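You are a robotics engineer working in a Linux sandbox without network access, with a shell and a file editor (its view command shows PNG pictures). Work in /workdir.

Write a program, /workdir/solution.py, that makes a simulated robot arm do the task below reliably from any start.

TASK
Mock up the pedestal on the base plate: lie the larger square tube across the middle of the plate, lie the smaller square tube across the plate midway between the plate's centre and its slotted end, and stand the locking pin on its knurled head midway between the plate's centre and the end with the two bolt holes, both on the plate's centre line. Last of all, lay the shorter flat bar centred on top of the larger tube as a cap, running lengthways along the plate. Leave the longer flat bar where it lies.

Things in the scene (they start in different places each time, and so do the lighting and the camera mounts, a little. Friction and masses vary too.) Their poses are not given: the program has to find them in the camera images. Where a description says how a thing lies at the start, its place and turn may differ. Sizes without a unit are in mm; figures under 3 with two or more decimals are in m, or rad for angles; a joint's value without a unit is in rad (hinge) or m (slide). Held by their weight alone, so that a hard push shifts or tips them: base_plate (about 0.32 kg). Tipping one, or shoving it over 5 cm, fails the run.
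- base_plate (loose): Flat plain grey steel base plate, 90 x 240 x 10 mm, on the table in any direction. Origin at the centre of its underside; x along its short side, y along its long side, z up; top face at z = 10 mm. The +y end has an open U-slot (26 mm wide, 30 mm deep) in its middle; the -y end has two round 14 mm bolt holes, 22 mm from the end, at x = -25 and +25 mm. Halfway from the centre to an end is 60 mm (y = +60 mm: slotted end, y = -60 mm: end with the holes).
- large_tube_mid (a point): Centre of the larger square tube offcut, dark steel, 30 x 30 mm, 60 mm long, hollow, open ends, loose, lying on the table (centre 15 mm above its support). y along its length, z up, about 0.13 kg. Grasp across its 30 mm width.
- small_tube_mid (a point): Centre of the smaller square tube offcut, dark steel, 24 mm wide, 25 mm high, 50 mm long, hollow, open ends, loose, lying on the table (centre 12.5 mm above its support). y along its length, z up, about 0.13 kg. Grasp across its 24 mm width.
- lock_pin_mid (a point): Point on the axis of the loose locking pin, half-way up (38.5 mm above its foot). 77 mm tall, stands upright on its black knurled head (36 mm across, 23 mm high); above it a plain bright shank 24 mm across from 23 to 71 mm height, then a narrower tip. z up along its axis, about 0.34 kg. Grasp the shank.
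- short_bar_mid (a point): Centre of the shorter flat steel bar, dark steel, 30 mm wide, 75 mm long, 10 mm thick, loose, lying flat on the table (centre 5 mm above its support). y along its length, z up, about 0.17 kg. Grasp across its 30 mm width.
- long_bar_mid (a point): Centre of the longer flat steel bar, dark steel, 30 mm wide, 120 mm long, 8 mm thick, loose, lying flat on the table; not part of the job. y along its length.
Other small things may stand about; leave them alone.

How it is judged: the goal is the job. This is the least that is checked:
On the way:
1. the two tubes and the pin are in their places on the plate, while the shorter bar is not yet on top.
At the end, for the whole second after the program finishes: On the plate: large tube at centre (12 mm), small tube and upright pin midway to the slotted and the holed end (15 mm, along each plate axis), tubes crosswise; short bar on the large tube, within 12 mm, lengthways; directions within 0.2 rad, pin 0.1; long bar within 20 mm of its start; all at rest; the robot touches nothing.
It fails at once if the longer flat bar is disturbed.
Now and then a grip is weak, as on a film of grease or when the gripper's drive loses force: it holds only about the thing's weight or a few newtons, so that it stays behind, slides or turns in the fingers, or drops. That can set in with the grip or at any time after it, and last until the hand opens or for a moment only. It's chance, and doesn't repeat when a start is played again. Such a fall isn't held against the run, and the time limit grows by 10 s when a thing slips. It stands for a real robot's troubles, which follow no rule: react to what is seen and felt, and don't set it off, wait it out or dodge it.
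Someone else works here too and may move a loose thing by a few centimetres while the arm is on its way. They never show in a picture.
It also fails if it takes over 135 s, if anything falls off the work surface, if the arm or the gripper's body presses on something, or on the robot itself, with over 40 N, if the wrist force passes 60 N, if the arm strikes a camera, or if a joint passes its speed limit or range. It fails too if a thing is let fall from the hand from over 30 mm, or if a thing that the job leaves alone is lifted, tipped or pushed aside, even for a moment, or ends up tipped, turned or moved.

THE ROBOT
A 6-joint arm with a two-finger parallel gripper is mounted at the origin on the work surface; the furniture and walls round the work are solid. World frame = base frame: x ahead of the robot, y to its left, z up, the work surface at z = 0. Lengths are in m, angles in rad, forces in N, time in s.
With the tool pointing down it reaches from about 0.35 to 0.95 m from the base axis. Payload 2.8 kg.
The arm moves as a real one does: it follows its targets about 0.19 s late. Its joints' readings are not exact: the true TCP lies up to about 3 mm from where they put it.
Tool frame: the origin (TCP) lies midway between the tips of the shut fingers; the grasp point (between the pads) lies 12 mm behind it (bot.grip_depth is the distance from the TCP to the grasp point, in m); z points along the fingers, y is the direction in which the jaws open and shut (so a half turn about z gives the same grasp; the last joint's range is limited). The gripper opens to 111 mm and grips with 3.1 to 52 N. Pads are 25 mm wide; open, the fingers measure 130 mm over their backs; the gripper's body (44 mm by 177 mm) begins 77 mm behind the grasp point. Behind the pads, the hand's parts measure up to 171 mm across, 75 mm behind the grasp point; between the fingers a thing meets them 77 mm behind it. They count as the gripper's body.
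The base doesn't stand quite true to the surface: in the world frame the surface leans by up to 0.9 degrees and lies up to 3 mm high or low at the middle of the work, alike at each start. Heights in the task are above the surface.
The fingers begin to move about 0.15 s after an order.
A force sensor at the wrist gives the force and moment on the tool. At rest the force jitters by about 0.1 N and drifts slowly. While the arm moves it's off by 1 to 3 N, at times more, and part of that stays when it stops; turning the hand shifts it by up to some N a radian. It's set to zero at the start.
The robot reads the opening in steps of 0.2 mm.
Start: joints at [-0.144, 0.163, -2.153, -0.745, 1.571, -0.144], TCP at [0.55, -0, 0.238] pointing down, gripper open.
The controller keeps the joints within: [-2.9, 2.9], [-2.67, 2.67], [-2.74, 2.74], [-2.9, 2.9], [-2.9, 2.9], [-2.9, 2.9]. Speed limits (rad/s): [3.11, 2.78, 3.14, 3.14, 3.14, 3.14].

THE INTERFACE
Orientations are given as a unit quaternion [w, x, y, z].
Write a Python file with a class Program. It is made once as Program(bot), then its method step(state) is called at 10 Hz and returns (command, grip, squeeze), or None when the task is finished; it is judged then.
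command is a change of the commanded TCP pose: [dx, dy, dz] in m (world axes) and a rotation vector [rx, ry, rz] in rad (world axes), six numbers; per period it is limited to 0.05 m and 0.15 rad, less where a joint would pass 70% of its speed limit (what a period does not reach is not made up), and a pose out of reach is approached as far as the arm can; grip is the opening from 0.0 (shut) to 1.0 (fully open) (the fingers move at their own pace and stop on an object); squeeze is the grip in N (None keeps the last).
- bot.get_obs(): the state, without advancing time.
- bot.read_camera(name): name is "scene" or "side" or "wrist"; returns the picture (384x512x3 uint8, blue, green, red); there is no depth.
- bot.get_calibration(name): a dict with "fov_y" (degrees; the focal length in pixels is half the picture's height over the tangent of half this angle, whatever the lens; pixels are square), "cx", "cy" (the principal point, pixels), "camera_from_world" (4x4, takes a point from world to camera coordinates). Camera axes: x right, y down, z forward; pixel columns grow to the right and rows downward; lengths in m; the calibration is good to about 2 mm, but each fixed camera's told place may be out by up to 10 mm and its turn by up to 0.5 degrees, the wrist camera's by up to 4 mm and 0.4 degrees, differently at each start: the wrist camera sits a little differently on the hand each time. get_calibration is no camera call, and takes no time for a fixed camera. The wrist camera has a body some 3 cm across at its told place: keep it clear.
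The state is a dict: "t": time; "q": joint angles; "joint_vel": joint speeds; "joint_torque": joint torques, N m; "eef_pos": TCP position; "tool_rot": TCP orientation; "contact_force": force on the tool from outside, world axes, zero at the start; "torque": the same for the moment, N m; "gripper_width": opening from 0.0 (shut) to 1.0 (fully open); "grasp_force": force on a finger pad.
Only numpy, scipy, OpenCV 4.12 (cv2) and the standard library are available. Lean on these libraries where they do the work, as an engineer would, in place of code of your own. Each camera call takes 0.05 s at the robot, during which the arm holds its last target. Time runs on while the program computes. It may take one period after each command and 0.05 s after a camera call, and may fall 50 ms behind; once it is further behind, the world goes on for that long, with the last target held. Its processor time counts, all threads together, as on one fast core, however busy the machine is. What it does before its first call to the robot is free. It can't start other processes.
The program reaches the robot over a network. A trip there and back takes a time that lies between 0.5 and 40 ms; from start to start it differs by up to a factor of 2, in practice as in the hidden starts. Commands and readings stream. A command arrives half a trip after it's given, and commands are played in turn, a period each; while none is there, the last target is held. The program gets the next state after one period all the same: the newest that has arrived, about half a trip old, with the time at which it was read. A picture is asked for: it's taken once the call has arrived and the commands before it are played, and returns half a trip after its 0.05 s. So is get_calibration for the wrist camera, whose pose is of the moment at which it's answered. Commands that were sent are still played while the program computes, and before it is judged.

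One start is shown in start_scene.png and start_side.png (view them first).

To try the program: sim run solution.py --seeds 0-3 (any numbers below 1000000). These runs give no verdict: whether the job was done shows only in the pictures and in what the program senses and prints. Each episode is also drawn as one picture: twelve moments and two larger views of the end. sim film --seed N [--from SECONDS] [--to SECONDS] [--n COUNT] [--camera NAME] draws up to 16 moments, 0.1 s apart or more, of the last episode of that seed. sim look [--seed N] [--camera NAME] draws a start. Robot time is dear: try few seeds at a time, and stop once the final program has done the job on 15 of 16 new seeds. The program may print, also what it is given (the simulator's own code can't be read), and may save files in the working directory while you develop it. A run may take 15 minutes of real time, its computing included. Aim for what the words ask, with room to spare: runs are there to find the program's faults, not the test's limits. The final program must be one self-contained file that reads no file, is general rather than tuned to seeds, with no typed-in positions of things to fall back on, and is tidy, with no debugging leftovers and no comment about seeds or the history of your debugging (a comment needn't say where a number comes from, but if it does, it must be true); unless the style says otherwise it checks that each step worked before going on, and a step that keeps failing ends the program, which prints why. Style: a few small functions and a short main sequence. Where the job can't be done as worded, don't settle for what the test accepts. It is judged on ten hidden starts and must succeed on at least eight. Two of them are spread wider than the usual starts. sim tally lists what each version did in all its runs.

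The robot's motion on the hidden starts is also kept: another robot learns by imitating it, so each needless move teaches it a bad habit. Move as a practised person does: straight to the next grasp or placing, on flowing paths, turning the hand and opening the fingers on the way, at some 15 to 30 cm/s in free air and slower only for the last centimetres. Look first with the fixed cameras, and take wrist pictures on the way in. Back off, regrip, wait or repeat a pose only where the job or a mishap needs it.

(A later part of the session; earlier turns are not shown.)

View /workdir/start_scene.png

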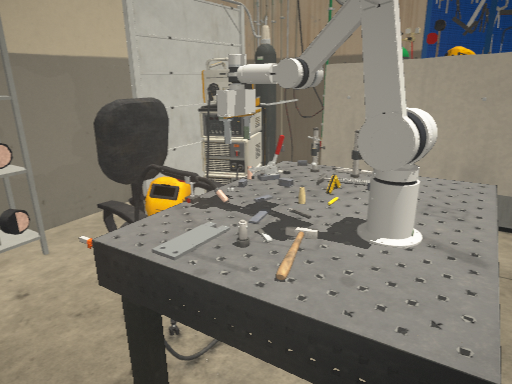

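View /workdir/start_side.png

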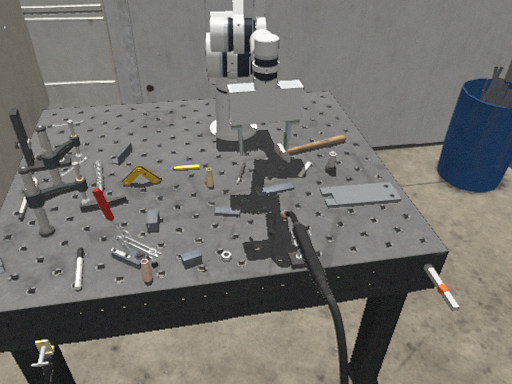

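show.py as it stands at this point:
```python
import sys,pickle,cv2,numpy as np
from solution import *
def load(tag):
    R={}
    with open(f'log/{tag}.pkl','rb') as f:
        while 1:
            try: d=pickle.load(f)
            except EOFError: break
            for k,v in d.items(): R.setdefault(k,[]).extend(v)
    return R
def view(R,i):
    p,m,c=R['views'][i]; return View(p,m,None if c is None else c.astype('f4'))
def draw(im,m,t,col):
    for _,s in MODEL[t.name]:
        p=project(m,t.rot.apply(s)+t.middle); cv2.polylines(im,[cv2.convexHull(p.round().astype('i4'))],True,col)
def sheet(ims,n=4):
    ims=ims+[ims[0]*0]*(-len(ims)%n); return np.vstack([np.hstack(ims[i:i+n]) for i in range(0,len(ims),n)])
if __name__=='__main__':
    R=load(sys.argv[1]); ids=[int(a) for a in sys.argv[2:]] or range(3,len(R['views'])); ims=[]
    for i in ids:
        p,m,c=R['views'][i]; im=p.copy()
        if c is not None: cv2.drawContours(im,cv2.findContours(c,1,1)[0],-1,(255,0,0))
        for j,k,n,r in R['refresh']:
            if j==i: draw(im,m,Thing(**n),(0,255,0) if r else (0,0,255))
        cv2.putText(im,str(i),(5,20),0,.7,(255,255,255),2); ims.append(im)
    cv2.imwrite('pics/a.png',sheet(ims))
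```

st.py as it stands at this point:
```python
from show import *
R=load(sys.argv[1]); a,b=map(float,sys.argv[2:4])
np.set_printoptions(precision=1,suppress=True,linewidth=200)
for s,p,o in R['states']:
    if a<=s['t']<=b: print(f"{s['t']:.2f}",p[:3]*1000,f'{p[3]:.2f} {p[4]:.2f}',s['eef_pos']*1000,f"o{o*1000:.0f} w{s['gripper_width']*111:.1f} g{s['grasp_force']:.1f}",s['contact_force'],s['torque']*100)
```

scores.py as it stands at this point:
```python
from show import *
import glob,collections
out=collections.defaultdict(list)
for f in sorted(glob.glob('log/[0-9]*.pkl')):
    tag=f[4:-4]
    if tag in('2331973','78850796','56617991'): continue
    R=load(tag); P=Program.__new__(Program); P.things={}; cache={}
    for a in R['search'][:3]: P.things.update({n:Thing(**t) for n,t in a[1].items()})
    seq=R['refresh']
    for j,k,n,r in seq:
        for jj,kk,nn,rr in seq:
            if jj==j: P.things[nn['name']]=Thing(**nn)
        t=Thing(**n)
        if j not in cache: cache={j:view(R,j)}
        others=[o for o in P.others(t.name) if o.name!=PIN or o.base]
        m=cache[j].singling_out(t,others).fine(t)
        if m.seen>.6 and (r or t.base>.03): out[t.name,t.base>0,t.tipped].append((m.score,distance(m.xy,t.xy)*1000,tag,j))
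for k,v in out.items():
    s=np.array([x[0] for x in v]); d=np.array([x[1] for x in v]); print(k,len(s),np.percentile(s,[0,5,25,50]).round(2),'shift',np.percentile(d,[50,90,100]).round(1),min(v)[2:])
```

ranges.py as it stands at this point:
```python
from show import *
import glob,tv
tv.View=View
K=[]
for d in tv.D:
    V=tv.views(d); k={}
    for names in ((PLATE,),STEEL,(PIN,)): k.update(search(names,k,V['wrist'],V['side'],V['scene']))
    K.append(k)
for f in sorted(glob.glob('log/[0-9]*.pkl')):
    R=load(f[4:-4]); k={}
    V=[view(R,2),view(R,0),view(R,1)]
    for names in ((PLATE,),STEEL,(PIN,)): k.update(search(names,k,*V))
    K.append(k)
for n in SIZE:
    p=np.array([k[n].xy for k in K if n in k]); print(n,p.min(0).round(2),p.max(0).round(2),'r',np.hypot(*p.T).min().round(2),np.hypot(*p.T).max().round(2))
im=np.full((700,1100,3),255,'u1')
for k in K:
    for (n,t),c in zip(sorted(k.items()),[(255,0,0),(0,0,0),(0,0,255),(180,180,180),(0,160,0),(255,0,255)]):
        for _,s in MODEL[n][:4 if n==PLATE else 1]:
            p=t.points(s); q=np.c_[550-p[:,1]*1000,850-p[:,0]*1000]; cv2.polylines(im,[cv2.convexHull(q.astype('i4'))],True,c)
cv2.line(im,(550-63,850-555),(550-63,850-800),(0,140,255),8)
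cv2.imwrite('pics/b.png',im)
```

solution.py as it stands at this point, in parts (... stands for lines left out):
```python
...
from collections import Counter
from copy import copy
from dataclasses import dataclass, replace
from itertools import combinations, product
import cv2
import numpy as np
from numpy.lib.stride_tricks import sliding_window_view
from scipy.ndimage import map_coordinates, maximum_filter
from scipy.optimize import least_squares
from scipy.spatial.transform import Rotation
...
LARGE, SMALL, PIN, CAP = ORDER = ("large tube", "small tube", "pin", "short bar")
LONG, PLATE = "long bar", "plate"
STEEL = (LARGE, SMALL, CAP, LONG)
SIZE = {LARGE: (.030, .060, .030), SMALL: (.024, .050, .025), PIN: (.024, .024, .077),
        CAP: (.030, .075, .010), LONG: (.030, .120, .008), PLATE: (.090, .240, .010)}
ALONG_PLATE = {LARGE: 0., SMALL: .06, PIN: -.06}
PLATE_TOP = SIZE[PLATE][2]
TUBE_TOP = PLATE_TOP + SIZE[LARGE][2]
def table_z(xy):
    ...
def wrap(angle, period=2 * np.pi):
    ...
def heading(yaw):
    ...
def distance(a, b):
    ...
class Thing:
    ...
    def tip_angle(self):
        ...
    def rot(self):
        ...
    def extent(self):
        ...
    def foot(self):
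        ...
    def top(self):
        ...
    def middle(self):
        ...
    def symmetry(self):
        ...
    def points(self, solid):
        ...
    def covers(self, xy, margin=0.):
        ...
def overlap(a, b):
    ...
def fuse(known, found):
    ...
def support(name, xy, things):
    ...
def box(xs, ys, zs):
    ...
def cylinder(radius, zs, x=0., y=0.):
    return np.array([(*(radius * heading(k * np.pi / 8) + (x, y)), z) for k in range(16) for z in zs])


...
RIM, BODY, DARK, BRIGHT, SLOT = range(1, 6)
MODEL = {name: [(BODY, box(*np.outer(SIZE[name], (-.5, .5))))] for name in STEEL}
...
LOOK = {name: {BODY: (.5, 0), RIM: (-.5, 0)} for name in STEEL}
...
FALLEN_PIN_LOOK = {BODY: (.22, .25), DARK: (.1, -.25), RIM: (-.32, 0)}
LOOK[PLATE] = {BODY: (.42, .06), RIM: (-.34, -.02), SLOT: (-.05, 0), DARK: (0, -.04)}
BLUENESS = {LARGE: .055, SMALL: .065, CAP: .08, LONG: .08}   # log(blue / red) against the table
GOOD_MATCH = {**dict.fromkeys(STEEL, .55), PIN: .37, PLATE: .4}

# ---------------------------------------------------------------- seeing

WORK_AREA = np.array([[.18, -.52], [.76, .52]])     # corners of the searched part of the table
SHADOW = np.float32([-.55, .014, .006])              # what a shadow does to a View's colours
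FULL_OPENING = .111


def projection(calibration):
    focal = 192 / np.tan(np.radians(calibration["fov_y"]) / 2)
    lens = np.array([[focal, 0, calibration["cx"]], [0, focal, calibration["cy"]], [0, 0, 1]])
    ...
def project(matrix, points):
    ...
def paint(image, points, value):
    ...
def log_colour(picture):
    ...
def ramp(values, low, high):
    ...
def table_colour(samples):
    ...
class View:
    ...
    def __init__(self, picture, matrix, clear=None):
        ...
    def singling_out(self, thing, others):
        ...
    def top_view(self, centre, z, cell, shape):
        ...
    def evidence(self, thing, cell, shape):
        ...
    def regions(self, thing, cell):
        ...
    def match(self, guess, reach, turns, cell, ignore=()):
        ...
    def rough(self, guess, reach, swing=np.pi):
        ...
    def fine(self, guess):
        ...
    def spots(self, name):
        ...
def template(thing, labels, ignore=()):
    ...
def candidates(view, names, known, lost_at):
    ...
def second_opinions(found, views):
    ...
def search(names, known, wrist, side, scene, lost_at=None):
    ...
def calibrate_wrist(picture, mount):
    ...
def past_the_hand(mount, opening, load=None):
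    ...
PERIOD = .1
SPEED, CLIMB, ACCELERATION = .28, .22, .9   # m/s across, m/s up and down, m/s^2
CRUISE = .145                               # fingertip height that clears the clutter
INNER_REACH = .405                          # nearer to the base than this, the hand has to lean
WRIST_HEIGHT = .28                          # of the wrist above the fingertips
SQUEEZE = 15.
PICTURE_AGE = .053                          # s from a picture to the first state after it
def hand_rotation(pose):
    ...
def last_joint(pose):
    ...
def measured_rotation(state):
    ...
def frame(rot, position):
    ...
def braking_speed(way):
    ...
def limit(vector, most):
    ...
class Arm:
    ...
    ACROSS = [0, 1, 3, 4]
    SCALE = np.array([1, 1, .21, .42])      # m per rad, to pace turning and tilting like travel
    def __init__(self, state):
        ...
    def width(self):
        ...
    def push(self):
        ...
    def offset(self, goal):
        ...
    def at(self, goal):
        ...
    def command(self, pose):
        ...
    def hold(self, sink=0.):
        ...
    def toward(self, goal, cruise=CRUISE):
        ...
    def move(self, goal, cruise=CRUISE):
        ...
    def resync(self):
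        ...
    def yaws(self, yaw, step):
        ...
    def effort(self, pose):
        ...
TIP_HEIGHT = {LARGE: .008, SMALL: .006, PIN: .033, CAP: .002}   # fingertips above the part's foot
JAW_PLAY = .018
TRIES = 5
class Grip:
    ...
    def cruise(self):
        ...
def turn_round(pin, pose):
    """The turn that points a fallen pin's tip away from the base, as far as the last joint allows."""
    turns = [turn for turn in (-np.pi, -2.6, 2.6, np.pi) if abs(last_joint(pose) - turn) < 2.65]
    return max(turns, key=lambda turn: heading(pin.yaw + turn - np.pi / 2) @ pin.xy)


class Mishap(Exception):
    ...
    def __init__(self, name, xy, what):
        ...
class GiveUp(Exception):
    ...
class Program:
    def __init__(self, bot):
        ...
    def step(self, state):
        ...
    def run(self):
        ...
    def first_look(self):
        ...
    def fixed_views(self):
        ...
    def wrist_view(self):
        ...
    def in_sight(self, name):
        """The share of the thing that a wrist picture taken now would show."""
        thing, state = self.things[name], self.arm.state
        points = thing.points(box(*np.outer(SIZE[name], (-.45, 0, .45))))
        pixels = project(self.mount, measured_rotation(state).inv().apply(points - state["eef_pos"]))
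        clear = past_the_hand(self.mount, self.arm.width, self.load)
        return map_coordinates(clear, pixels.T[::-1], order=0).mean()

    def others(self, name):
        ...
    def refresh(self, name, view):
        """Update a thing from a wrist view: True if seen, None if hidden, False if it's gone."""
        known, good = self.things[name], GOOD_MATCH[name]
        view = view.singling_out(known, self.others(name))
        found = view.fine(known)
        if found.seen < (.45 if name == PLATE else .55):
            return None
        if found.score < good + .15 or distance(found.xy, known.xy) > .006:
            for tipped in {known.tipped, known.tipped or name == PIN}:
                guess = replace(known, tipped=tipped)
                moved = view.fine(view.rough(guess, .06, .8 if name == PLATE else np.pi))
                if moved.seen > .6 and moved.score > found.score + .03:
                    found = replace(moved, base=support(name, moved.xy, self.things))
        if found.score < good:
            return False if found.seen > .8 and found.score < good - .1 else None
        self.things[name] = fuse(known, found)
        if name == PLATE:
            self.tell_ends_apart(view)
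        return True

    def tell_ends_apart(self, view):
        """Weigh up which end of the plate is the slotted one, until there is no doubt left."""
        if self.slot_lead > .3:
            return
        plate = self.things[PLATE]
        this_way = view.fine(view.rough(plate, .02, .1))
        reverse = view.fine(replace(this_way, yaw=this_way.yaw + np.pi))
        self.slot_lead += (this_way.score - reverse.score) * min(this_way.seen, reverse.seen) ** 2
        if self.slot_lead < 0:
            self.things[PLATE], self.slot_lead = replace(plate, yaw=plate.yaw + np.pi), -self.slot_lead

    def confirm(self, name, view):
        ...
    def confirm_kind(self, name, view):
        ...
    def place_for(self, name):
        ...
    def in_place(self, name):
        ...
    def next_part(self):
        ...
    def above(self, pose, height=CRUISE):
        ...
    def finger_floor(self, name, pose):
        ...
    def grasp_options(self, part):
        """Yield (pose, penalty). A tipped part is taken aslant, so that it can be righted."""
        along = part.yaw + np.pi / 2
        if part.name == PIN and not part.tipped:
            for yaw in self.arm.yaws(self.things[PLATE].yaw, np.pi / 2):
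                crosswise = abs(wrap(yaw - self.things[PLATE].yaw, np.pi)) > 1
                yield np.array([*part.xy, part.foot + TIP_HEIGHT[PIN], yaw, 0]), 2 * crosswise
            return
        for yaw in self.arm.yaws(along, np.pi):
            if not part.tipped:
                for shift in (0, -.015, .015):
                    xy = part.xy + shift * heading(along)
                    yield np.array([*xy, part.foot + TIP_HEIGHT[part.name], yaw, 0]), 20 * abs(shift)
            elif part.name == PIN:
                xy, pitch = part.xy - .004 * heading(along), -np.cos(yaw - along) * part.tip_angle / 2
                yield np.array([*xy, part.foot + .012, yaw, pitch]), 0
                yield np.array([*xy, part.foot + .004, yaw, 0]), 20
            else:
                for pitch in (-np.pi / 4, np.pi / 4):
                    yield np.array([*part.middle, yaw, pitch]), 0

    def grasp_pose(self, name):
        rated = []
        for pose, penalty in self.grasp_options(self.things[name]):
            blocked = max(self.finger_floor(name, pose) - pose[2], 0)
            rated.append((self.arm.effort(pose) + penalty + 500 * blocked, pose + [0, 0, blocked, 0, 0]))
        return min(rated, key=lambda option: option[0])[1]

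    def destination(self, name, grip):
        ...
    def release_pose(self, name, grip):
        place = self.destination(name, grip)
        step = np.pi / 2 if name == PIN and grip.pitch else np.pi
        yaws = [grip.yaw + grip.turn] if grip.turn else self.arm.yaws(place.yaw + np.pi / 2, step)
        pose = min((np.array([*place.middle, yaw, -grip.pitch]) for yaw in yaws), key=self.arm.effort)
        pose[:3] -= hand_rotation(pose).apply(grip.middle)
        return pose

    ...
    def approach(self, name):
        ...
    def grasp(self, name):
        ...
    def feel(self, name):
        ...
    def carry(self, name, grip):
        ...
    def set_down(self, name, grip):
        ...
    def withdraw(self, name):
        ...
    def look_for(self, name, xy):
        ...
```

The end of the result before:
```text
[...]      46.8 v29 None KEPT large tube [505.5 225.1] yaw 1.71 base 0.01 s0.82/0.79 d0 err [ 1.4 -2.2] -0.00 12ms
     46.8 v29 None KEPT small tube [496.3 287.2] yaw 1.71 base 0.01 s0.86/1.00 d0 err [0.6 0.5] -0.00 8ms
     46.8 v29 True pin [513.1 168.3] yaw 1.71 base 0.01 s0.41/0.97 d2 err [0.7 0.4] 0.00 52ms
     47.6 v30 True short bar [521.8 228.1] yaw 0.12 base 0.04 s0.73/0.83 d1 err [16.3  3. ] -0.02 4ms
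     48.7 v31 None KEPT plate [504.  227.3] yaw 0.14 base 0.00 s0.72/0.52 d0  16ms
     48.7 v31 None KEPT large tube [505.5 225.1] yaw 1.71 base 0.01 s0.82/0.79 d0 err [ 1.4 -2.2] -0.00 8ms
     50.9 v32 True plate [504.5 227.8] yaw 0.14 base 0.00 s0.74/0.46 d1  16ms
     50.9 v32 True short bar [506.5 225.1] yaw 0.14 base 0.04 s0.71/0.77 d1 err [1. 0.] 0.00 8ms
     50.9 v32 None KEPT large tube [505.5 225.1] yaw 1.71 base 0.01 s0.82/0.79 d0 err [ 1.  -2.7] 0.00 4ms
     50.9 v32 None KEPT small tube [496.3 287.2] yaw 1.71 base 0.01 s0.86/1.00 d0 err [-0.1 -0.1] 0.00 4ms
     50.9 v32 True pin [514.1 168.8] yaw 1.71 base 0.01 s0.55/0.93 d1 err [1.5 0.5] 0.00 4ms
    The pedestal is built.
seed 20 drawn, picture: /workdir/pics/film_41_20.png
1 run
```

```bash
cd /workdir && cat > pins.py <<'E'
from show import *
import glob
rows=[]
for f in sorted(glob.glob('log/[0-9]*.pkl')):
    tag=f[4:-4]
    R=load(tag); P=Program.__new__(Program); P.things={}
    for a in R['search'][:3]: P.things.update({n:Thing(**t) for n,t in a[1].items()})
    seq=R['refresh']
    for j,k,n,r in seq:
        for jj,kk,nn,rr in seq:
            if jj==j: P.things[nn['name']]=Thing(**nn)
        if n['name']==PIN and r:
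            t=Thing(**n); v=view(R,j).singling_out(t,P.others(PIN))
            a=v.fine(t); b=v.fine(v.rough(replace(t,tipped=not t.tipped),.06))
            rows.append((t.tipped,round(b.score-a.score,2),round(a.score,2),round(b.score,2),round(b.seen,2),t.base,tag,j))
for tp in (0,1):
    r=sorted([x for x in rows if x[0]==tp],reverse=True); print(len(r)); [print(*x) for x in r[:12]]
E
python3 pins.py
```

View /workdir/pics/film_41_20.png

```text
76
False 0.28 0.42 0.7 0.53 0.01 64737894 29
False 0.21 0.4 0.6 0.42 0.01 2334669 18
False 0.18 0.56 0.74 0.46 0.01 64737894 32
False 0.18 0.0 0.18 0.26 0.01 2334669 17
False 0.09 0.58 0.67 0.48 0.01 44938944 20
False 0.08 0.44 0.52 0.39 0.01 2331973 18
False 0.04 0.52 0.56 0.92 0.0 28143295 21
False 0.0 0.51 0.51 1.0 0.0 44938944 13
False -0.01 0.51 0.5 1.0 0.0 2334669 12
False -0.02 0.67 0.65 0.71 0.01 78850796 22
False -0.02 0.58 0.56 1.0 0.0 78850796 11
False -0.03 0.59 0.56 0.78 0.0 7996883 12
21
True -0.12 0.51 0.39 1.0 0.0 67336854 15
True -0.16 0.62 0.47 1.0 0.0 56617991 17
True -0.17 0.63 0.46 1.0 0.0 67335968 24
True -0.17 0.62 0.45 1.0 0.0 67335968 27
True -0.17 0.61 0.44 1.0 0.0 67335968 18
True -0.17 0.56 0.39 1.0 0.0 78850796 16
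True -0.18 0.64 0.46 1.0 0.0 67335968 21
True -0.2 0.63 0.43 1.0 0.0 78850796 17
True -0.21 0.61 0.4 1.0 0.0 67335968 17
True -0.24 0.58 0.34 1.0 0.0 67337845 16
True -0.25 0.65 0.39 0.89 0.0 78847101 16
True -0.25 0.59 0.35 1.0 0.0 78847101 15
```

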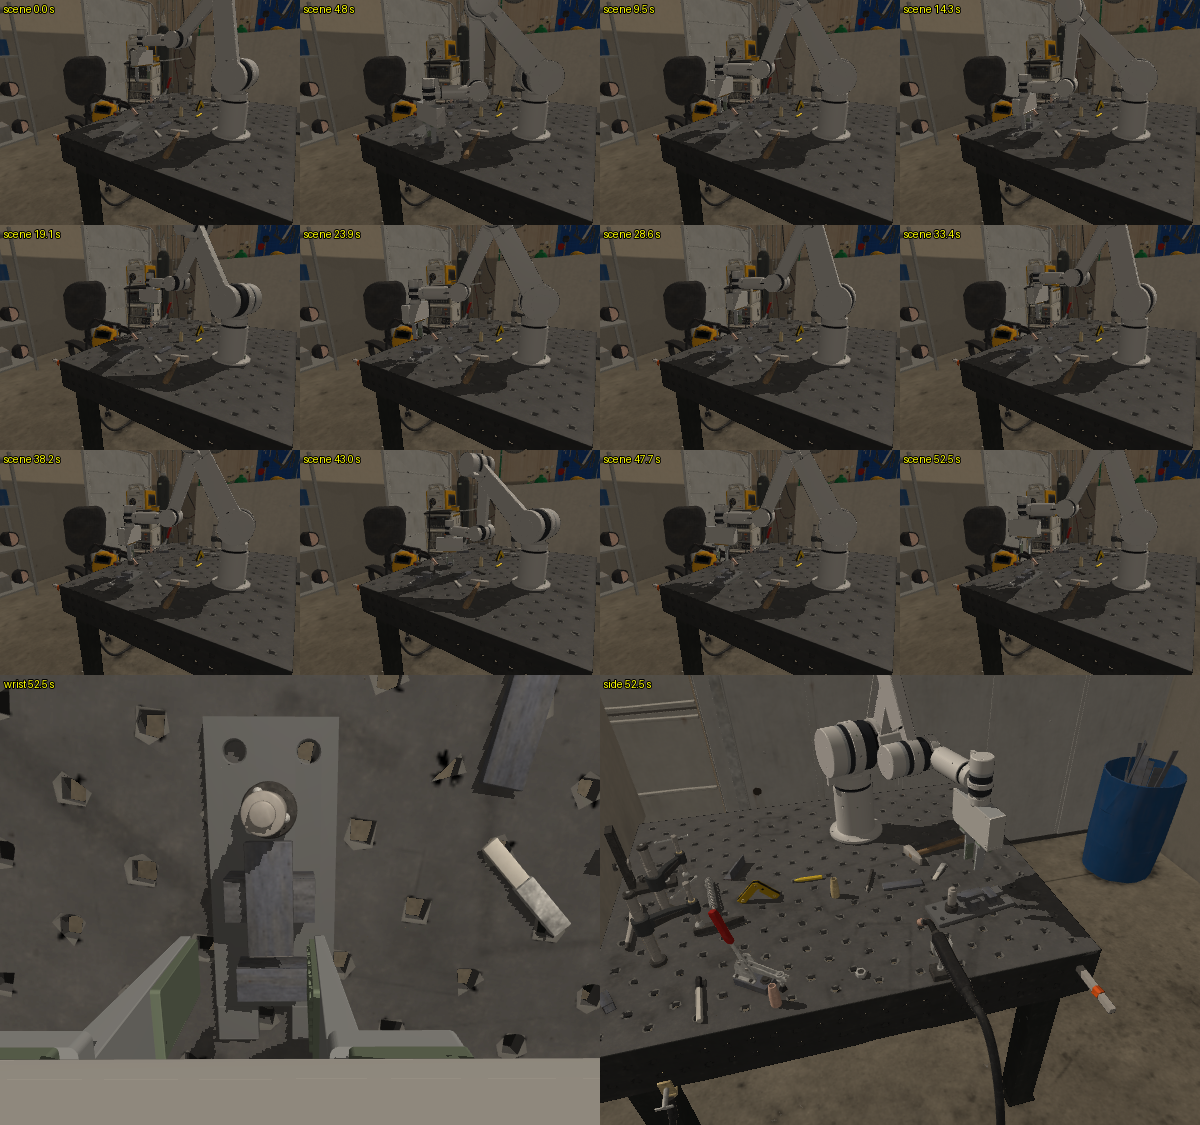

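```bash
cd /workdir && python3 - <<'E'
s=open('solution.py').read()
def rep(a,b):
    global s
    assert s.count(a)==1,(s.count(a),a); s=s.replace(a,b)
rep('''            for tipped in {known.tipped, known.tipped or name == PIN}:
                guess = replace(known, tipped=tipped)
                moved = view.fine(view.rough(guess, .06, .8 if name == PLATE else np.pi))
                if moved.seen > .6 and moved.score > found.score + .03:
                    found = replace(moved, base=support(name, moved.xy, self.things))
''','''            moved = view.fine(view.rough(known, .06, .8 if name == PLATE else np.pi))
            if moved.seen > .6 and moved.score > found.score + .03:
                found = replace(moved, base=support(name, moved.xy, self.things))
        if name == PIN and found.score < good + .15:
            turned = view.fine(view.rough(replace(found, tipped=not found.tipped), .04))
            if turned.seen > .8 and turned.score > found.score + .09:
                found = replace(turned, base=support(name, turned.xy, self.things))
''')
rep('''    return np.array([(*(radius * heading(k * np.pi / 8) + (x, y)), z) for k in range(16) for z in zs])
''','''    circle = radius * heading(np.arange(16) * np.pi / 8).T + (x, y)
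    return np.array([(*point, z) for point in circle for z in zs])
''')
rep('''"""The turn that points a fallen pin's tip away from the base, as far as the last joint allows."""''',
    '''"""The turn that best points a fallen pin's tip away from the base."""''')
rep('''        pixels = project(self.mount, measured_rotation(state).inv().apply(points - state["eef_pos"]))
        clear = past_the_hand(self.mount, self.arm.width, self.load)
        return map_coordinates(clear, pixels.T[::-1], order=0).mean()
''','''        points = measured_rotation(state).inv().apply(points - state["eef_pos"])
        clear = past_the_hand(self.mount, self.arm.width, self.load)
        return map_coordinates(clear, project(self.mount, points).T[::-1], order=0).mean()
''')
rep('''            self.things[PLATE], self.slot_lead = replace(plate, yaw=plate.yaw + np.pi), -self.slot_lead
''','''            self.things[PLATE] = replace(plate, yaw=plate.yaw + np.pi)
            self.slot_lead = -self.slot_lead
''')
rep('''                    yield np.array([*xy, part.foot + TIP_HEIGHT[part.name], yaw, 0]), 20 * abs(shift)
''','''                    yield np.array([*xy, tips, yaw, 0]), 20 * abs(shift)
''')
rep('''        along = part.yaw + np.pi / 2
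        if part.name == PIN and''','''        along, tips = part.yaw + np.pi / 2, part.foot + TIP_HEIGHT[part.name]
        if part.name == PIN and''')
rep('''yield np.array([*part.xy, part.foot + TIP_HEIGHT[PIN], yaw, 0]), 2 * crosswise''','''yield np.array([*part.xy, tips, yaw, 0]), 2 * crosswise''')
rep('''                xy, pitch = part.xy - .004 * heading(along), -np.cos(yaw - along) * part.tip_angle / 2
''','''                xy = part.xy - .004 * heading(along)
                pitch = -np.cos(yaw - along) * part.tip_angle / 2
''')
rep('''            rated.append((self.arm.effort(pose) + penalty + 500 * blocked, pose + [0, 0, blocked, 0, 0]))
''','''            pose[2] += blocked
            rated.append((self.arm.effort(pose) + penalty + 500 * blocked, pose))
''')
rep('''        pose = min((np.array([*place.middle, yaw, -grip.pitch]) for yaw in yaws), key=self.arm.effort)
''','''        poses = [np.array([*place.middle, yaw, -grip.pitch]) for yaw in yaws]
        pose = min(poses, key=self.arm.effort)
''')
rep('''WORK_AREA = np.array([[.18, -.52], [.76, .52]])     # corners of the searched part of the table
SHADOW = np.float32([-.55, .014, .006])              # what''','''WORK_AREA = np.array([[.18, -.52], [.76, .52]])     # corners of the searched part of the table
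SHADOW = np.float32([-.55, .014, .006])             # what''')
open('solution.py','w').write(s)
E
awk 'length>100{print FILENAME":"FNR": "length}' solution.py; python3 -m pyflakes solution.py 2>/dev/null
python3 mkdev.py && sim run dev.py --seeds 21-24 | grep -v -E "^ +[0-9.]+ v[0-9]+ (True|None KEPT) (plate|.* base 0.00)|search \[2,"
```

```text
seed 21: ran (37.94 s, 1.29 s of it while the program computed)
  peaks (forces smoothed over 0.04 s; joint_speed as a share of its limit): {'wrist_N': 20.98, 'joint_speed': 0.38}
  printed:
    log 75848624
     8.6 v6 True large tube [650.  249.6] yaw -1.05 base 0.01 s0.81/1.00 d5 err [5.8 1. ] -0.03 8ms
     17.5 v10 True small tube [676.2 198.3] yaw -1.00 base 0.01 s0.84/0.98 d1 err [ 1.6 -0.4] 0.02 8ms
     17.5 v10 True large tube [649.2 249.6] yaw -1.05 base 0.01 s0.77/0.78 d1 err [ 6.1 -0.2] -0.03 8ms
     25.9 v13 True pin [611.5 299.8] yaw -1.02 base 0.01 s0.65/0.99 d1 err [ 0. -1.] 0.00 5ms
     25.9 v13 True large tube [649.9 249.6] yaw -1.05 base 0.01 s0.86/1.00 d1 err [ 6.8 -0.2] -0.03 14ms
     25.9 v13 True small tube [676.8 197.6] yaw -1.01 base 0.01 s0.84/1.00 d1 err [ 2.2 -1.1] 0.01 12ms
    At 29.8 s the short bar has slipped from the fingers.
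     34.0 v18 True large tube [650.4 249. ] yaw -1.05 base 0.01 s0.84/0.98 d1 err [ 7.1 -0.7] -0.03 8ms
     36.2 v19 True short bar [653.4 247. ] yaw -2.59 base 0.04 s0.76/0.73 d4 err [ 3. -2.] 0.00 12ms
     36.2 v19 None KEPT large tube [650.4 249. ] yaw -1.05 base 0.01 s0.84/0.98 d0 err [ 7.1 -0.7] -0.03 12ms
     36.2 v19 None KEPT small tube [676.8 197.6] yaw -1.01 base 0.01 s0.84/1.00 d0 err [ 2.1 -1.1] 0.01 12ms
     36.2 v19 True pin [612.8 299.8] yaw -1.02 base 0.01 s0.61/1.00 d1 err [ 1. -1.] 0.00 4ms
    The pedestal is built.
seed 22: ran (33.17 s, 1.42 s of it while the program computed)
  peaks (forces smoothed over 0.04 s; joint_speed as a share of its limit): {'wrist_N': 9.97, 'joint_speed': 0.41}
  printed:
    log 75842196
     8.6 v6 True large tube [621.  261.4] yaw 2.52 base 0.01 s0.85/1.00 d2 err [ 0.1 -1.1] -0.02 8ms
     16.9 v9 True small tube [571.8 297.7] yaw 2.53 base 0.01 s0.84/0.99 d0 err [0. 0.] 0.00 8ms
     16.9 v9 True large tube [620.4 262. ] yaw 2.53 base 0.01 s0.83/0.97 d1 err [-0.5 -1.2] 0.00 11ms
     23.0 v13 True pin [672.  228.7] yaw 2.53 base 0.01 s0.62/1.00 d2 err [ 2. -1.] 0.00 0ms
     23.0 v13 True large tube [621.  261.7] yaw 2.53 base 0.01 s0.84/0.76 d1 err [ 0.1 -2.4] 0.00 12ms
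     23.0 v13 True small tube [573.8 297.7] yaw 2.52 base 0.01 s0.90/1.00 d2 err [ 2.  -0.9] -0.01 8ms
     29.4 v16 None KEPT large tube [621.  261.7] yaw 2.53 base 0.01 s0.84/0.76 d0 err [ 0.1 -2.4] 0.00 8ms
     31.6 v17 True short bar [620.  263.7] yaw 0.96 base 0.04 s0.69/0.76 d2 err [-1.  2.] -0.00 28ms
     31.6 v17 None KEPT large tube [621.  261.7] yaw 2.53 base 0.01 s0.84/0.76 d0 err [ 0.1 -2.6] 0.00 8ms
     31.6 v17 None KEPT small tube [573.8 297.7] yaw 2.52 base 0.01 s0.90/1.00 d0 err [ 2.1 -1. ] -0.02 8ms
     31.6 v17 True pin [672.  231.3] yaw 2.53 base 0.01 s0.63/0.98 d3 err [2.  1.3] -0.00 0ms
    The pedestal is built.
seed 23: ran (36.75 s, 1.3 s of it while the program computed)
  peaks (forces smoothed over 0.04 s; joint_speed as a share of its limit): {'wrist_N': 12.29, 'joint_speed': 0.43}; upsets: ['large_tube was moved 27 mm at 2.0 s']
  printed:
    log 75826779
     9.5 v6 True large tube [543.6 300.2] yaw -0.87 base 0.01 s0.83/1.00 d2 err [2.  0.1] -0.01 8ms
     18.1 v9 True small tube [582.6 253.4] yaw -0.86 base 0.01 s0.72/0.99 d2 err [ 2.8 -0.9] 0.00 8ms
     18.1 v9 True large tube [543.2 300.2] yaw -0.85 base 0.01 s0.74/0.77 d0 err [2.2 0.1] 0.01 8ms
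     25.2 v12 True pin [504.3 343.7] yaw -0.87 base 0.01 s0.65/0.99 d1 err [ 1.8 -1.5] -0.00 4ms
     25.2 v12 True large tube [542.5 300.2] yaw -0.85 base 0.01 s0.78/1.00 d1 err [1.  0.7] 0.01 12ms
     25.2 v12 True small tube [582.6 253.4] yaw -0.86 base 0.01 s0.80/1.00 d0 err [ 2.1 -0.5] -0.00 12ms
    At 28.6 s the short bar has slipped from the fingers.
     32.4 v17 True large tube [542.5 300.8] yaw -0.87 base 0.01 s0.79/0.99 d1 err [1.3 0.6] -0.00 12ms
     35.0 v18 True short bar [545.5 299.8] yaw -2.43 base 0.04 s0.74/0.86 d3 err [ 3. -1.] -0.00 8ms
     35.0 v18 None KEPT large tube [542.5 300.8] yaw -0.87 base 0.01 s0.79/0.99 d0 err [ 1.3 -0. ] -0.01 8ms
     35.0 v18 None KEPT small tube [582.6 253.4] yaw -0.86 base 0.01 s0.80/1.00 d0 err [ 2.2 -1.9] -0.00 20ms
     35.0 v18 None KEPT pin [504.3 343.7] yaw -0.87 base 0.01 s0.65/0.99 d0 err [ 2.3 -2.6] -0.01 4ms
    The pedestal is built.
seed 24: stopped at 4.19 s: the force at the wrist passed 60 N (4.19 s, 1.02 s of it while the program computed)
  peaks (forces smoothed over 0.04 s; joint_speed as a share of its limit): {'wrist_N': 78.37, 'joint_speed': 0.46}; upsets: ['large_tube was moved 35 mm at 1.7 s']
  printed:
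    log 75842225
     2.5 v3 False KEPT large tube [ 418. -143.] yaw -0.04 base 0.00 s0.81/1.00 d0  20ms
    At 2.5 s the large tube is not where it should be.
seed 21 drawn, picture: /workdir/pics/film_45_21.png
seed 22 drawn, picture: /workdir/pics/film_45_22.png
seed 23 drawn, picture: /workdir/pics/film_45_23.png
seed 24 drawn, picture: /workdir/pics/film_45_24.png
4 run
```

```bash
cd /workdir && python3 st.py 75842225 1.5 5; python3 show.py 75842225 0 1 2 3 $(python3 -c "
from show import *
print(*range(4,len(load('75842225')['views'])))"); python3 -c "
from show import *
R=load('75842225')
for x in R['search']: print(x[0],x[2],x[3], {n:(t['xy'].round(3),round(t['yaw'],2)) for n,t in x[1].items()})
for x in R['refresh']: print(x)"
```

View /workdir/pics/film_45_24.png

View /workdir/pics/a.png

```text
1.50 [538.2 -12.3 205.4] 0.13 0.00 [550.   -0.1 237.9] o48 w110.5 g0.0 [0.2 0.2 0.7] [ 4.6 -2.3 -0.2]
1.60 [528.4 -23.  183.4] 0.25 0.00 [547.6  -3.2 229.9] o48 w101.5 g0.0 [-2.6 -1.3  1.4] [ 2.  -2.7 -0.8]
1.70 [518.5 -33.7 161.4] 0.36 0.00 [541.  -10.4 211.7] o48 w89.5 g0.0 [-2.3  1.1 -1. ] [ 1.  -0.5  1.9]
1.80 [508.7 -44.3 148.2] 0.47 0.00 [532.3 -20.1 189.9] o48 w77.4 g0.0 [ 0.5 -0.1 -1.3] [ 0.   1.2 -1.4]
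1.90 [498.9 -55.  145. ] 0.59 0.00 [522.2 -30.5 169. ] o48 w65.0 g0.0 [-0.   0.9  1.5] [ 0.6  0.3 -0.3]
2.00 [489.1 -65.7 145. ] 0.70 0.00 [511.4 -40.9 154. ] o48 w52.8 g0.0 [ 0.4  0.7 -1.6] [-0.8 -0.2 -0.3]
2.10 [479.3 -76.4 145. ] 0.82 0.00 [501.4 -51.6 147.6] o48 w48.6 g0.0 [-0.7  1.7 -0.1] [-0.2 -2.8 -1.3]
2.20 [469.4 -87.1 145. ] 0.93 0.00 [491.1 -62.1 143.6] o48 w48.0 g0.0 [ 1.8  0.1 -0.8] [ 0.6  0.9 -1.1]
2.30 [459.6 -97.7 145. ] 1.04 0.00 [481.3 -72.8 142.7] o48 w48.0 g0.0 [-2.3 -0.5  1.1] [ 0.4  1.4 -1. ]
2.40 [ 449.8 -108.4  145. ] 1.16 0.00 [471.8 -83.6 143.2] o48 w48.0 g0.0 [-1.3  2.2  1. ] [-0.1  0.6 -1.6]
2.50 [ 440.  -119.1  145. ] 1.27 0.00 [462.1 -94.4 143.4] o48 w48.0 g0.0 [-0.1  0.2  2.1] [-0.8 -0.4  0.3]
2.68 [ 428.5 -131.6  155.8] 1.34 0.00 [ 446.1 -112.1  143.7] o48 w48.0 g0.0 [ 0.1  0.8 -0.7] [-1.1  0.   0.3]
2.78 [ 418.7 -142.3  164.9] 1.35 0.00 [ 440.7 -119.7  146.8] o48 w48.0 g0.0 [ 2.7  1.3 -1. ] [ 1.7 -4.2 -1.5]
2.88 [ 413.6 -147.8  165. ] 1.32 0.00 [ 432.2 -129.3  153.8] o48 w48.0 g0.0 [-0.8 -0.2 -1.7] [-0.7  1.9 -0.5]
2.98 [ 415.4 -145.8  165. ] 1.28 0.00 [ 425.2 -139.1  163. ] o48 w48.0 g0.0 [0.5 0.3 1. ] [-1.3 -0.3  0.9]
3.08 [ 418. -143.  165.] 1.27 0.00 [ 420.2 -144.4  166.6] o48 w48.0 g0.0 [ 0.3 -1.   0. ] [-1.8  3.6  0.4]
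3.27 [ 412.8 -142.3  154.2] 1.30 0.00 [ 417.9 -144.4  165.4] o48 w48.0 g0.0 [ 0.   0.1 -0.1] [ 1.1  0.2 -2.3]
3.46 [ 399.8 -144.1  145.1] 1.35 0.00 [ 414.6 -142.6  159.6] o48 w48.0 g0.0 [-0.7 -1.3  1.1] [ 0.1 -1.1 -1.7]
3.56 [ 384.5 -147.6  129.6] 1.42 0.00 [ 410.1 -141.7  153.2] o48 w48.0 g0.0 [ 0.4 -1.5 -0.4] [ 2.6 -4.6 -0.5]
3.66 [ 375.8 -149.7  107.6] 1.46 0.00 [ 400.7 -143.5  144.9] o48 w48.0 g0.0 [-0.1  1.1 -0.3] [ 0.7 -0.3 -0.6]
3.76 [ 374.3 -150.    85.6] 1.46 0.00 [ 390.4 -146.8  132. ] o48 w48.0 g0.0 [-0.8  0.3  0.1] [-1.9  2.6 -0.2]
3.86 [ 374.3 -150.    63.6] 1.46 0.00 [ 382.7 -148.9  112.7] o48 w48.0 g0.0 [0.6 1.2 1.4] [ 0.1  1.6 -1.1]
4.05 [ 374.9 -150.    43.7] 1.46 0.00 [ 374.3 -147.6   70.2] o48 w48.0 g0.0 [ 0.1  0.5 -2.4] [0.5 3.6 0.2]
4.15 [ 374.9 -150.    30.2] 1.46 0.00 [ 374.8 -148.1   59.6] o48 w48.0 g0.0 [-1.5  0.1  1. ] [-1.4 -1.1 -2.1]
('plate',) [2, 0, 1] () {}
('large tube', 'small tube', 'short bar', 'long bar') [2, 0, 1] () {'plate': (array([0.527, 0.128]), np.float64(0.04))}
('pin',) [2, 0, 1] () {'plate': (array([0.527, 0.128]), np.float64(0.04)), 'large tube': (array([ 0.418, -0.143]), np.float64(-0.04)), 'small tube': (array([ 0.523, -0.06 ]), np.float64(1.02)), 'short bar': (array([0.485, 0.361]), np.float64(0.95)), 'long bar': (array([0.409, 0.071]), np.float64(0.41))}
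(3, {'name': 'large tube', 'xy': array([ 0.418, -0.143]), 'yaw': np.float64(-0.043333333333333335), 'base': 0.0, 'tipped': False, 'score': np.float64(0.8061833381652832), 'seen': np.float32(1.0), 'weight': 0.0}, {'name': 'large tube', 'xy': array([ 0.418, -0.143]), 'yaw': np.float64(-0.043333333333333335), 'base': 0.0, 'tipped': False, 'score': np.float64(0.8061833381652832), 'seen': np.float32(1.0), 'weight': 0.0}, False)
(4, {'name': 'large tube', 'xy': array([ 0.418, -0.143]), 'yaw': np.float64(-0.043333333333333335), 'base': 0.0, 'tipped': False, 'score': np.float64(0.8061833381652832), 'seen': np.float32(1.0), 'weight': 0.0}, {'name': 'large tube', 'xy': array([ 0.375, -0.15 ]), 'yaw': np.float64(-0.10833333333333334), 'base': 0.0, 'tipped': False, 'score': np.float32(0.9102417), 'seen': np.float32(0.9973489), 'weight': np.float32(0.9894377)}, True)
(5, {'name': 'large tube', 'xy': array([ 0.375, -0.15 ]), 'yaw': np.float64(-0.10833333333333334), 'base': 0.0, 'tipped': False, 'score': np.float32(0.9102417), 'seen': np.float32(0.9973489), 'weight': np.float32(0.9894377)}, {'name': 'large tube', 'xy': array([ 0.37433098, -0.15      ]), 'yaw': np.float64(-0.10833333333333334), 'base': 0.0, 'tipped': False, 'score': np.float32(0.91149926), 'seen': np.float32(1.0), 'weight': np.float32(1.4947188)}, True)
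(6, {'name': 'large tube', 'xy': array([ 0.37433098, -0.15      ]), 'yaw': np.float64(-0.10833333333333334), 'base': 0.0, 'tipped': False, 'score': np.float32(0.91149926), 'seen': np.float32(1.0), 'weight': np.float32(1.4947188)}, {'name': 'large tube', 'xy': array([ 0.37490327, -0.15      ]), 'yaw': np.float64(-0.10833333333333334), 'base': 0.0, 'tipped': False, 'score': np.float32(0.90733814), 'seen': np.float32(1.0), 'weight': np.float32(1.7473594)}, True)
```

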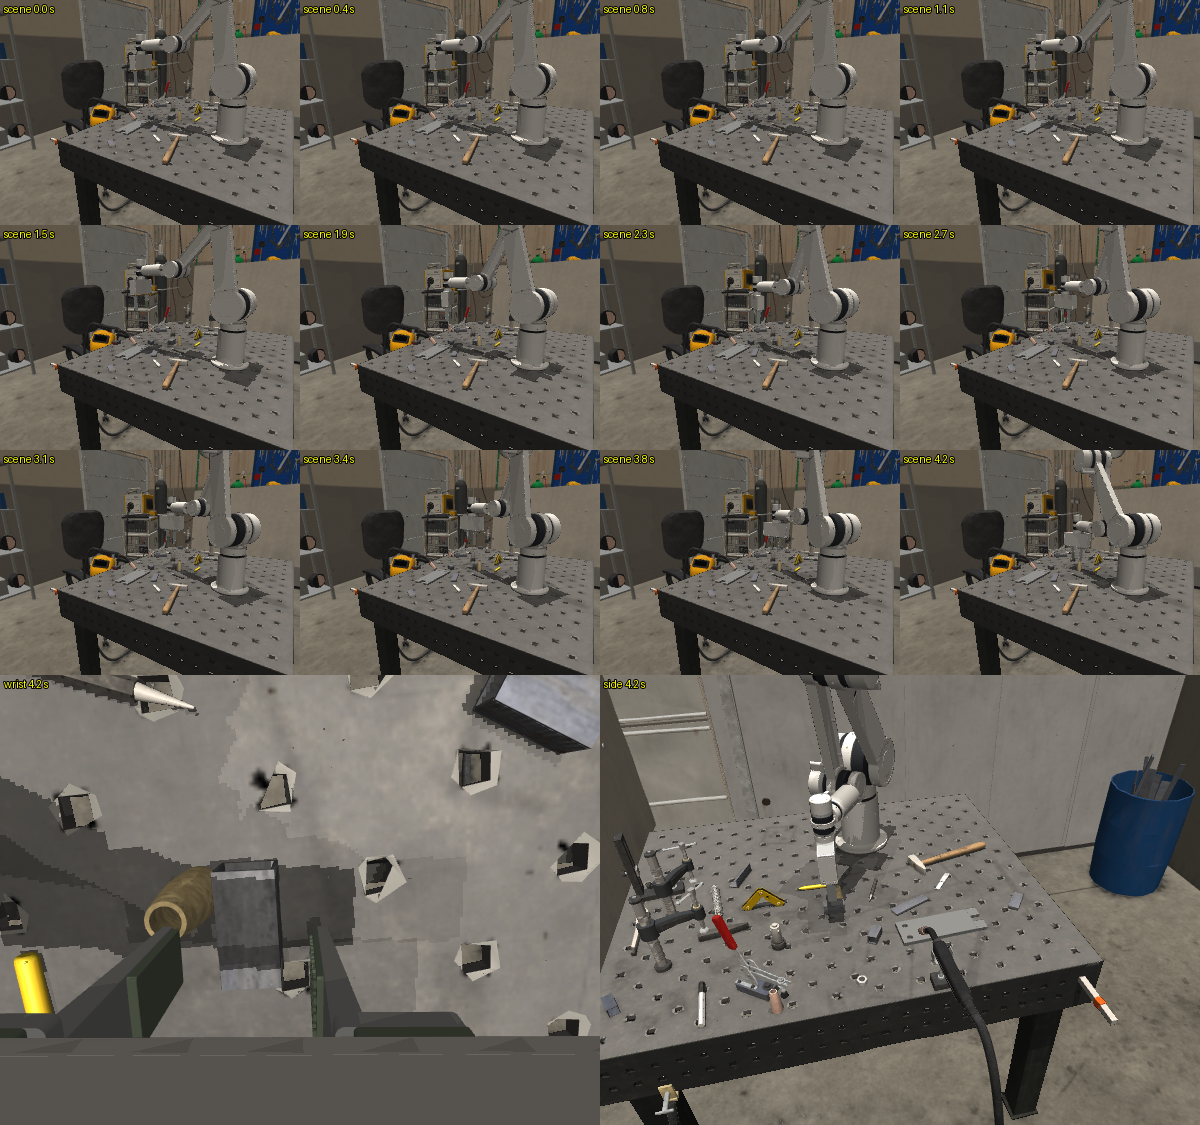

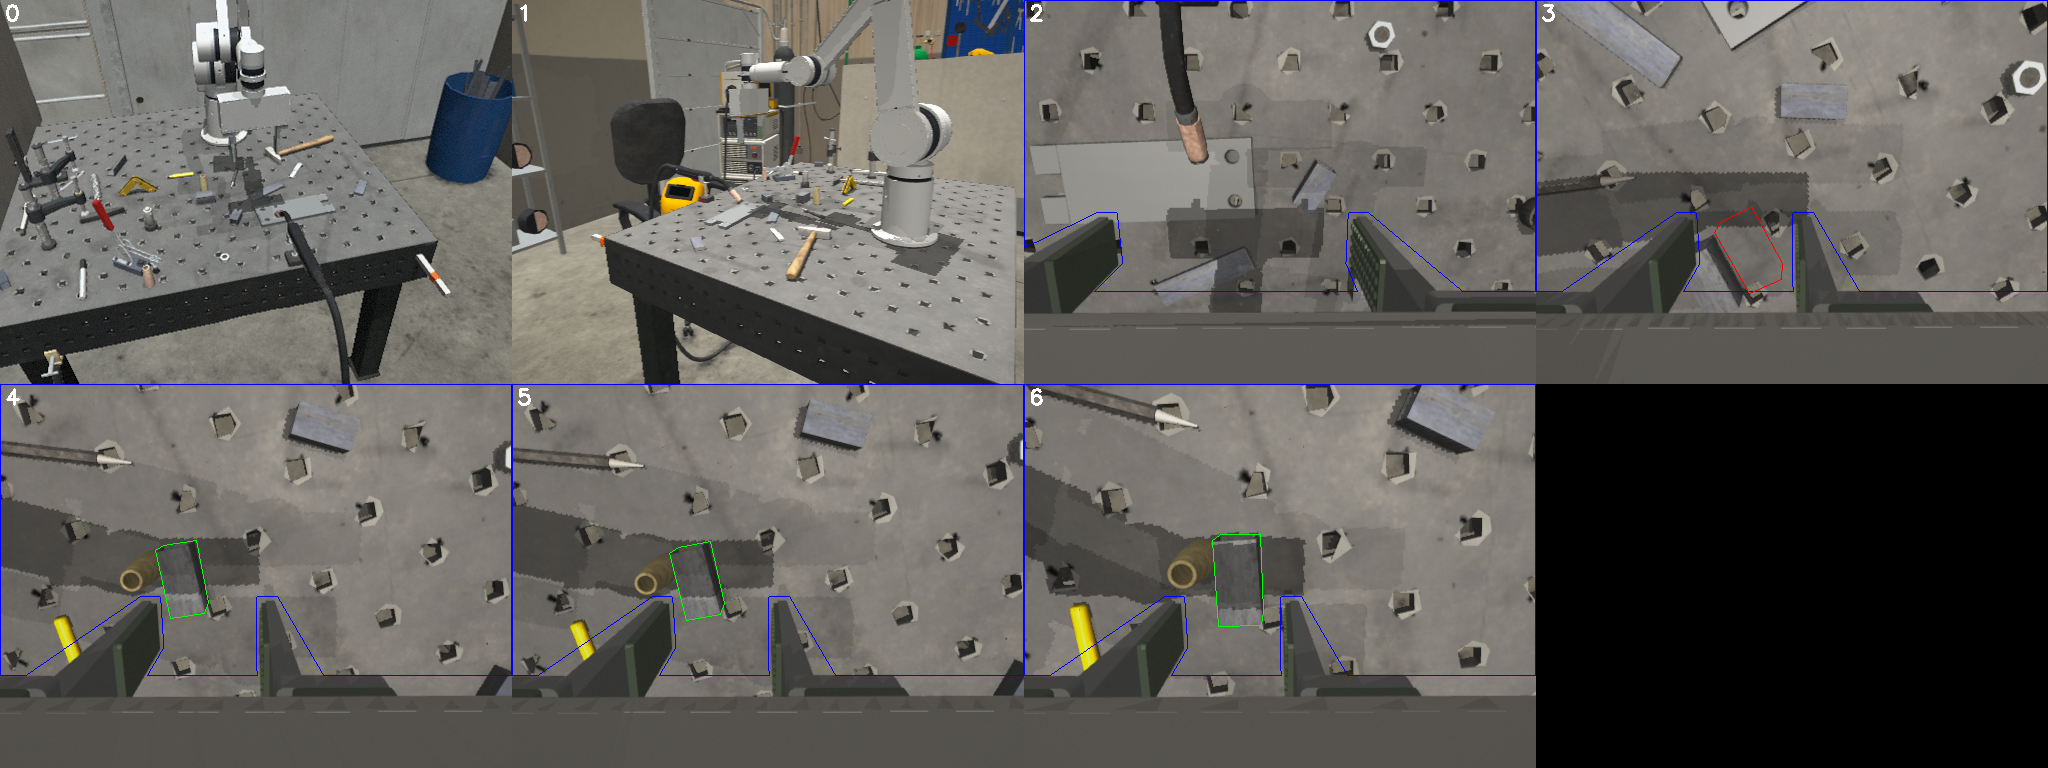

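```bash
cd /workdir && cat > mosaic.py <<'E'
from show import *
import glob
cell=.001; shape=(700,1100); acc=[]
centre=np.array([.5,0])
num=np.zeros((*shape,3),'f4'); best=np.full(shape,9.,'f4')
X,Y=np.mgrid[:700,:1100]; X=.5+(X-349.5)*cell; Y=(Y-549.5)*cell
L=[]
for f in sorted(glob.glob('log/[0-9]*.pkl')):
    R=load(f[4:-4])
    for i,(p,m,c) in enumerate(R['views']):
        if c is None: continue
        v=View(p,m,c.astype('f4'))
        if v.eye[2]<.2: continue
        v.colour=p.astype('f4'); col,cl=v.top_view(centre,0,cell,shape)
        col/=np.percentile(p[:250],60)/130
        d=np.hypot(X-v.eye[0],Y-v.eye[1]); k=(cl>.99)&(d<best)&(d<.35); best[k]=d[k]; num[k]=col[k]
im=np.clip(num,0,255).astype('u1')[::-1,::-1].copy()
for x in np.arange(.2,.85,.1): cv2.putText(im,f'{x:.1f}',(0,int(850-x*1000)),0,.5,(0,255,0)); cv2.line(im,(0,int(850-x*1000)),(1100,int(850-x*1000)),(0,120,0))
for y in np.arange(-.5,.55,.1): cv2.putText(im,f'{y:.1f}',(int(550-y*1000),690),0,.5,(0,255,0)); cv2.line(im,(int(550-y*1000),0),(int(550-y*1000),700),(0,120,0))
cv2.imwrite('pics/b.png',im)
R=load('75842225')
cv2.imwrite('pics/c.png',np.vstack([cv2.resize(R['views'][0][0][120:300,0:300],None,fx=4,fy=4),cv2.resize(R['views'][1][0][110:230,150:450],None,fx=4,fy=4)]))
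E
python3 mosaic.py
```

View /workdir/pics/b.png

View /workdir/pics/c.png

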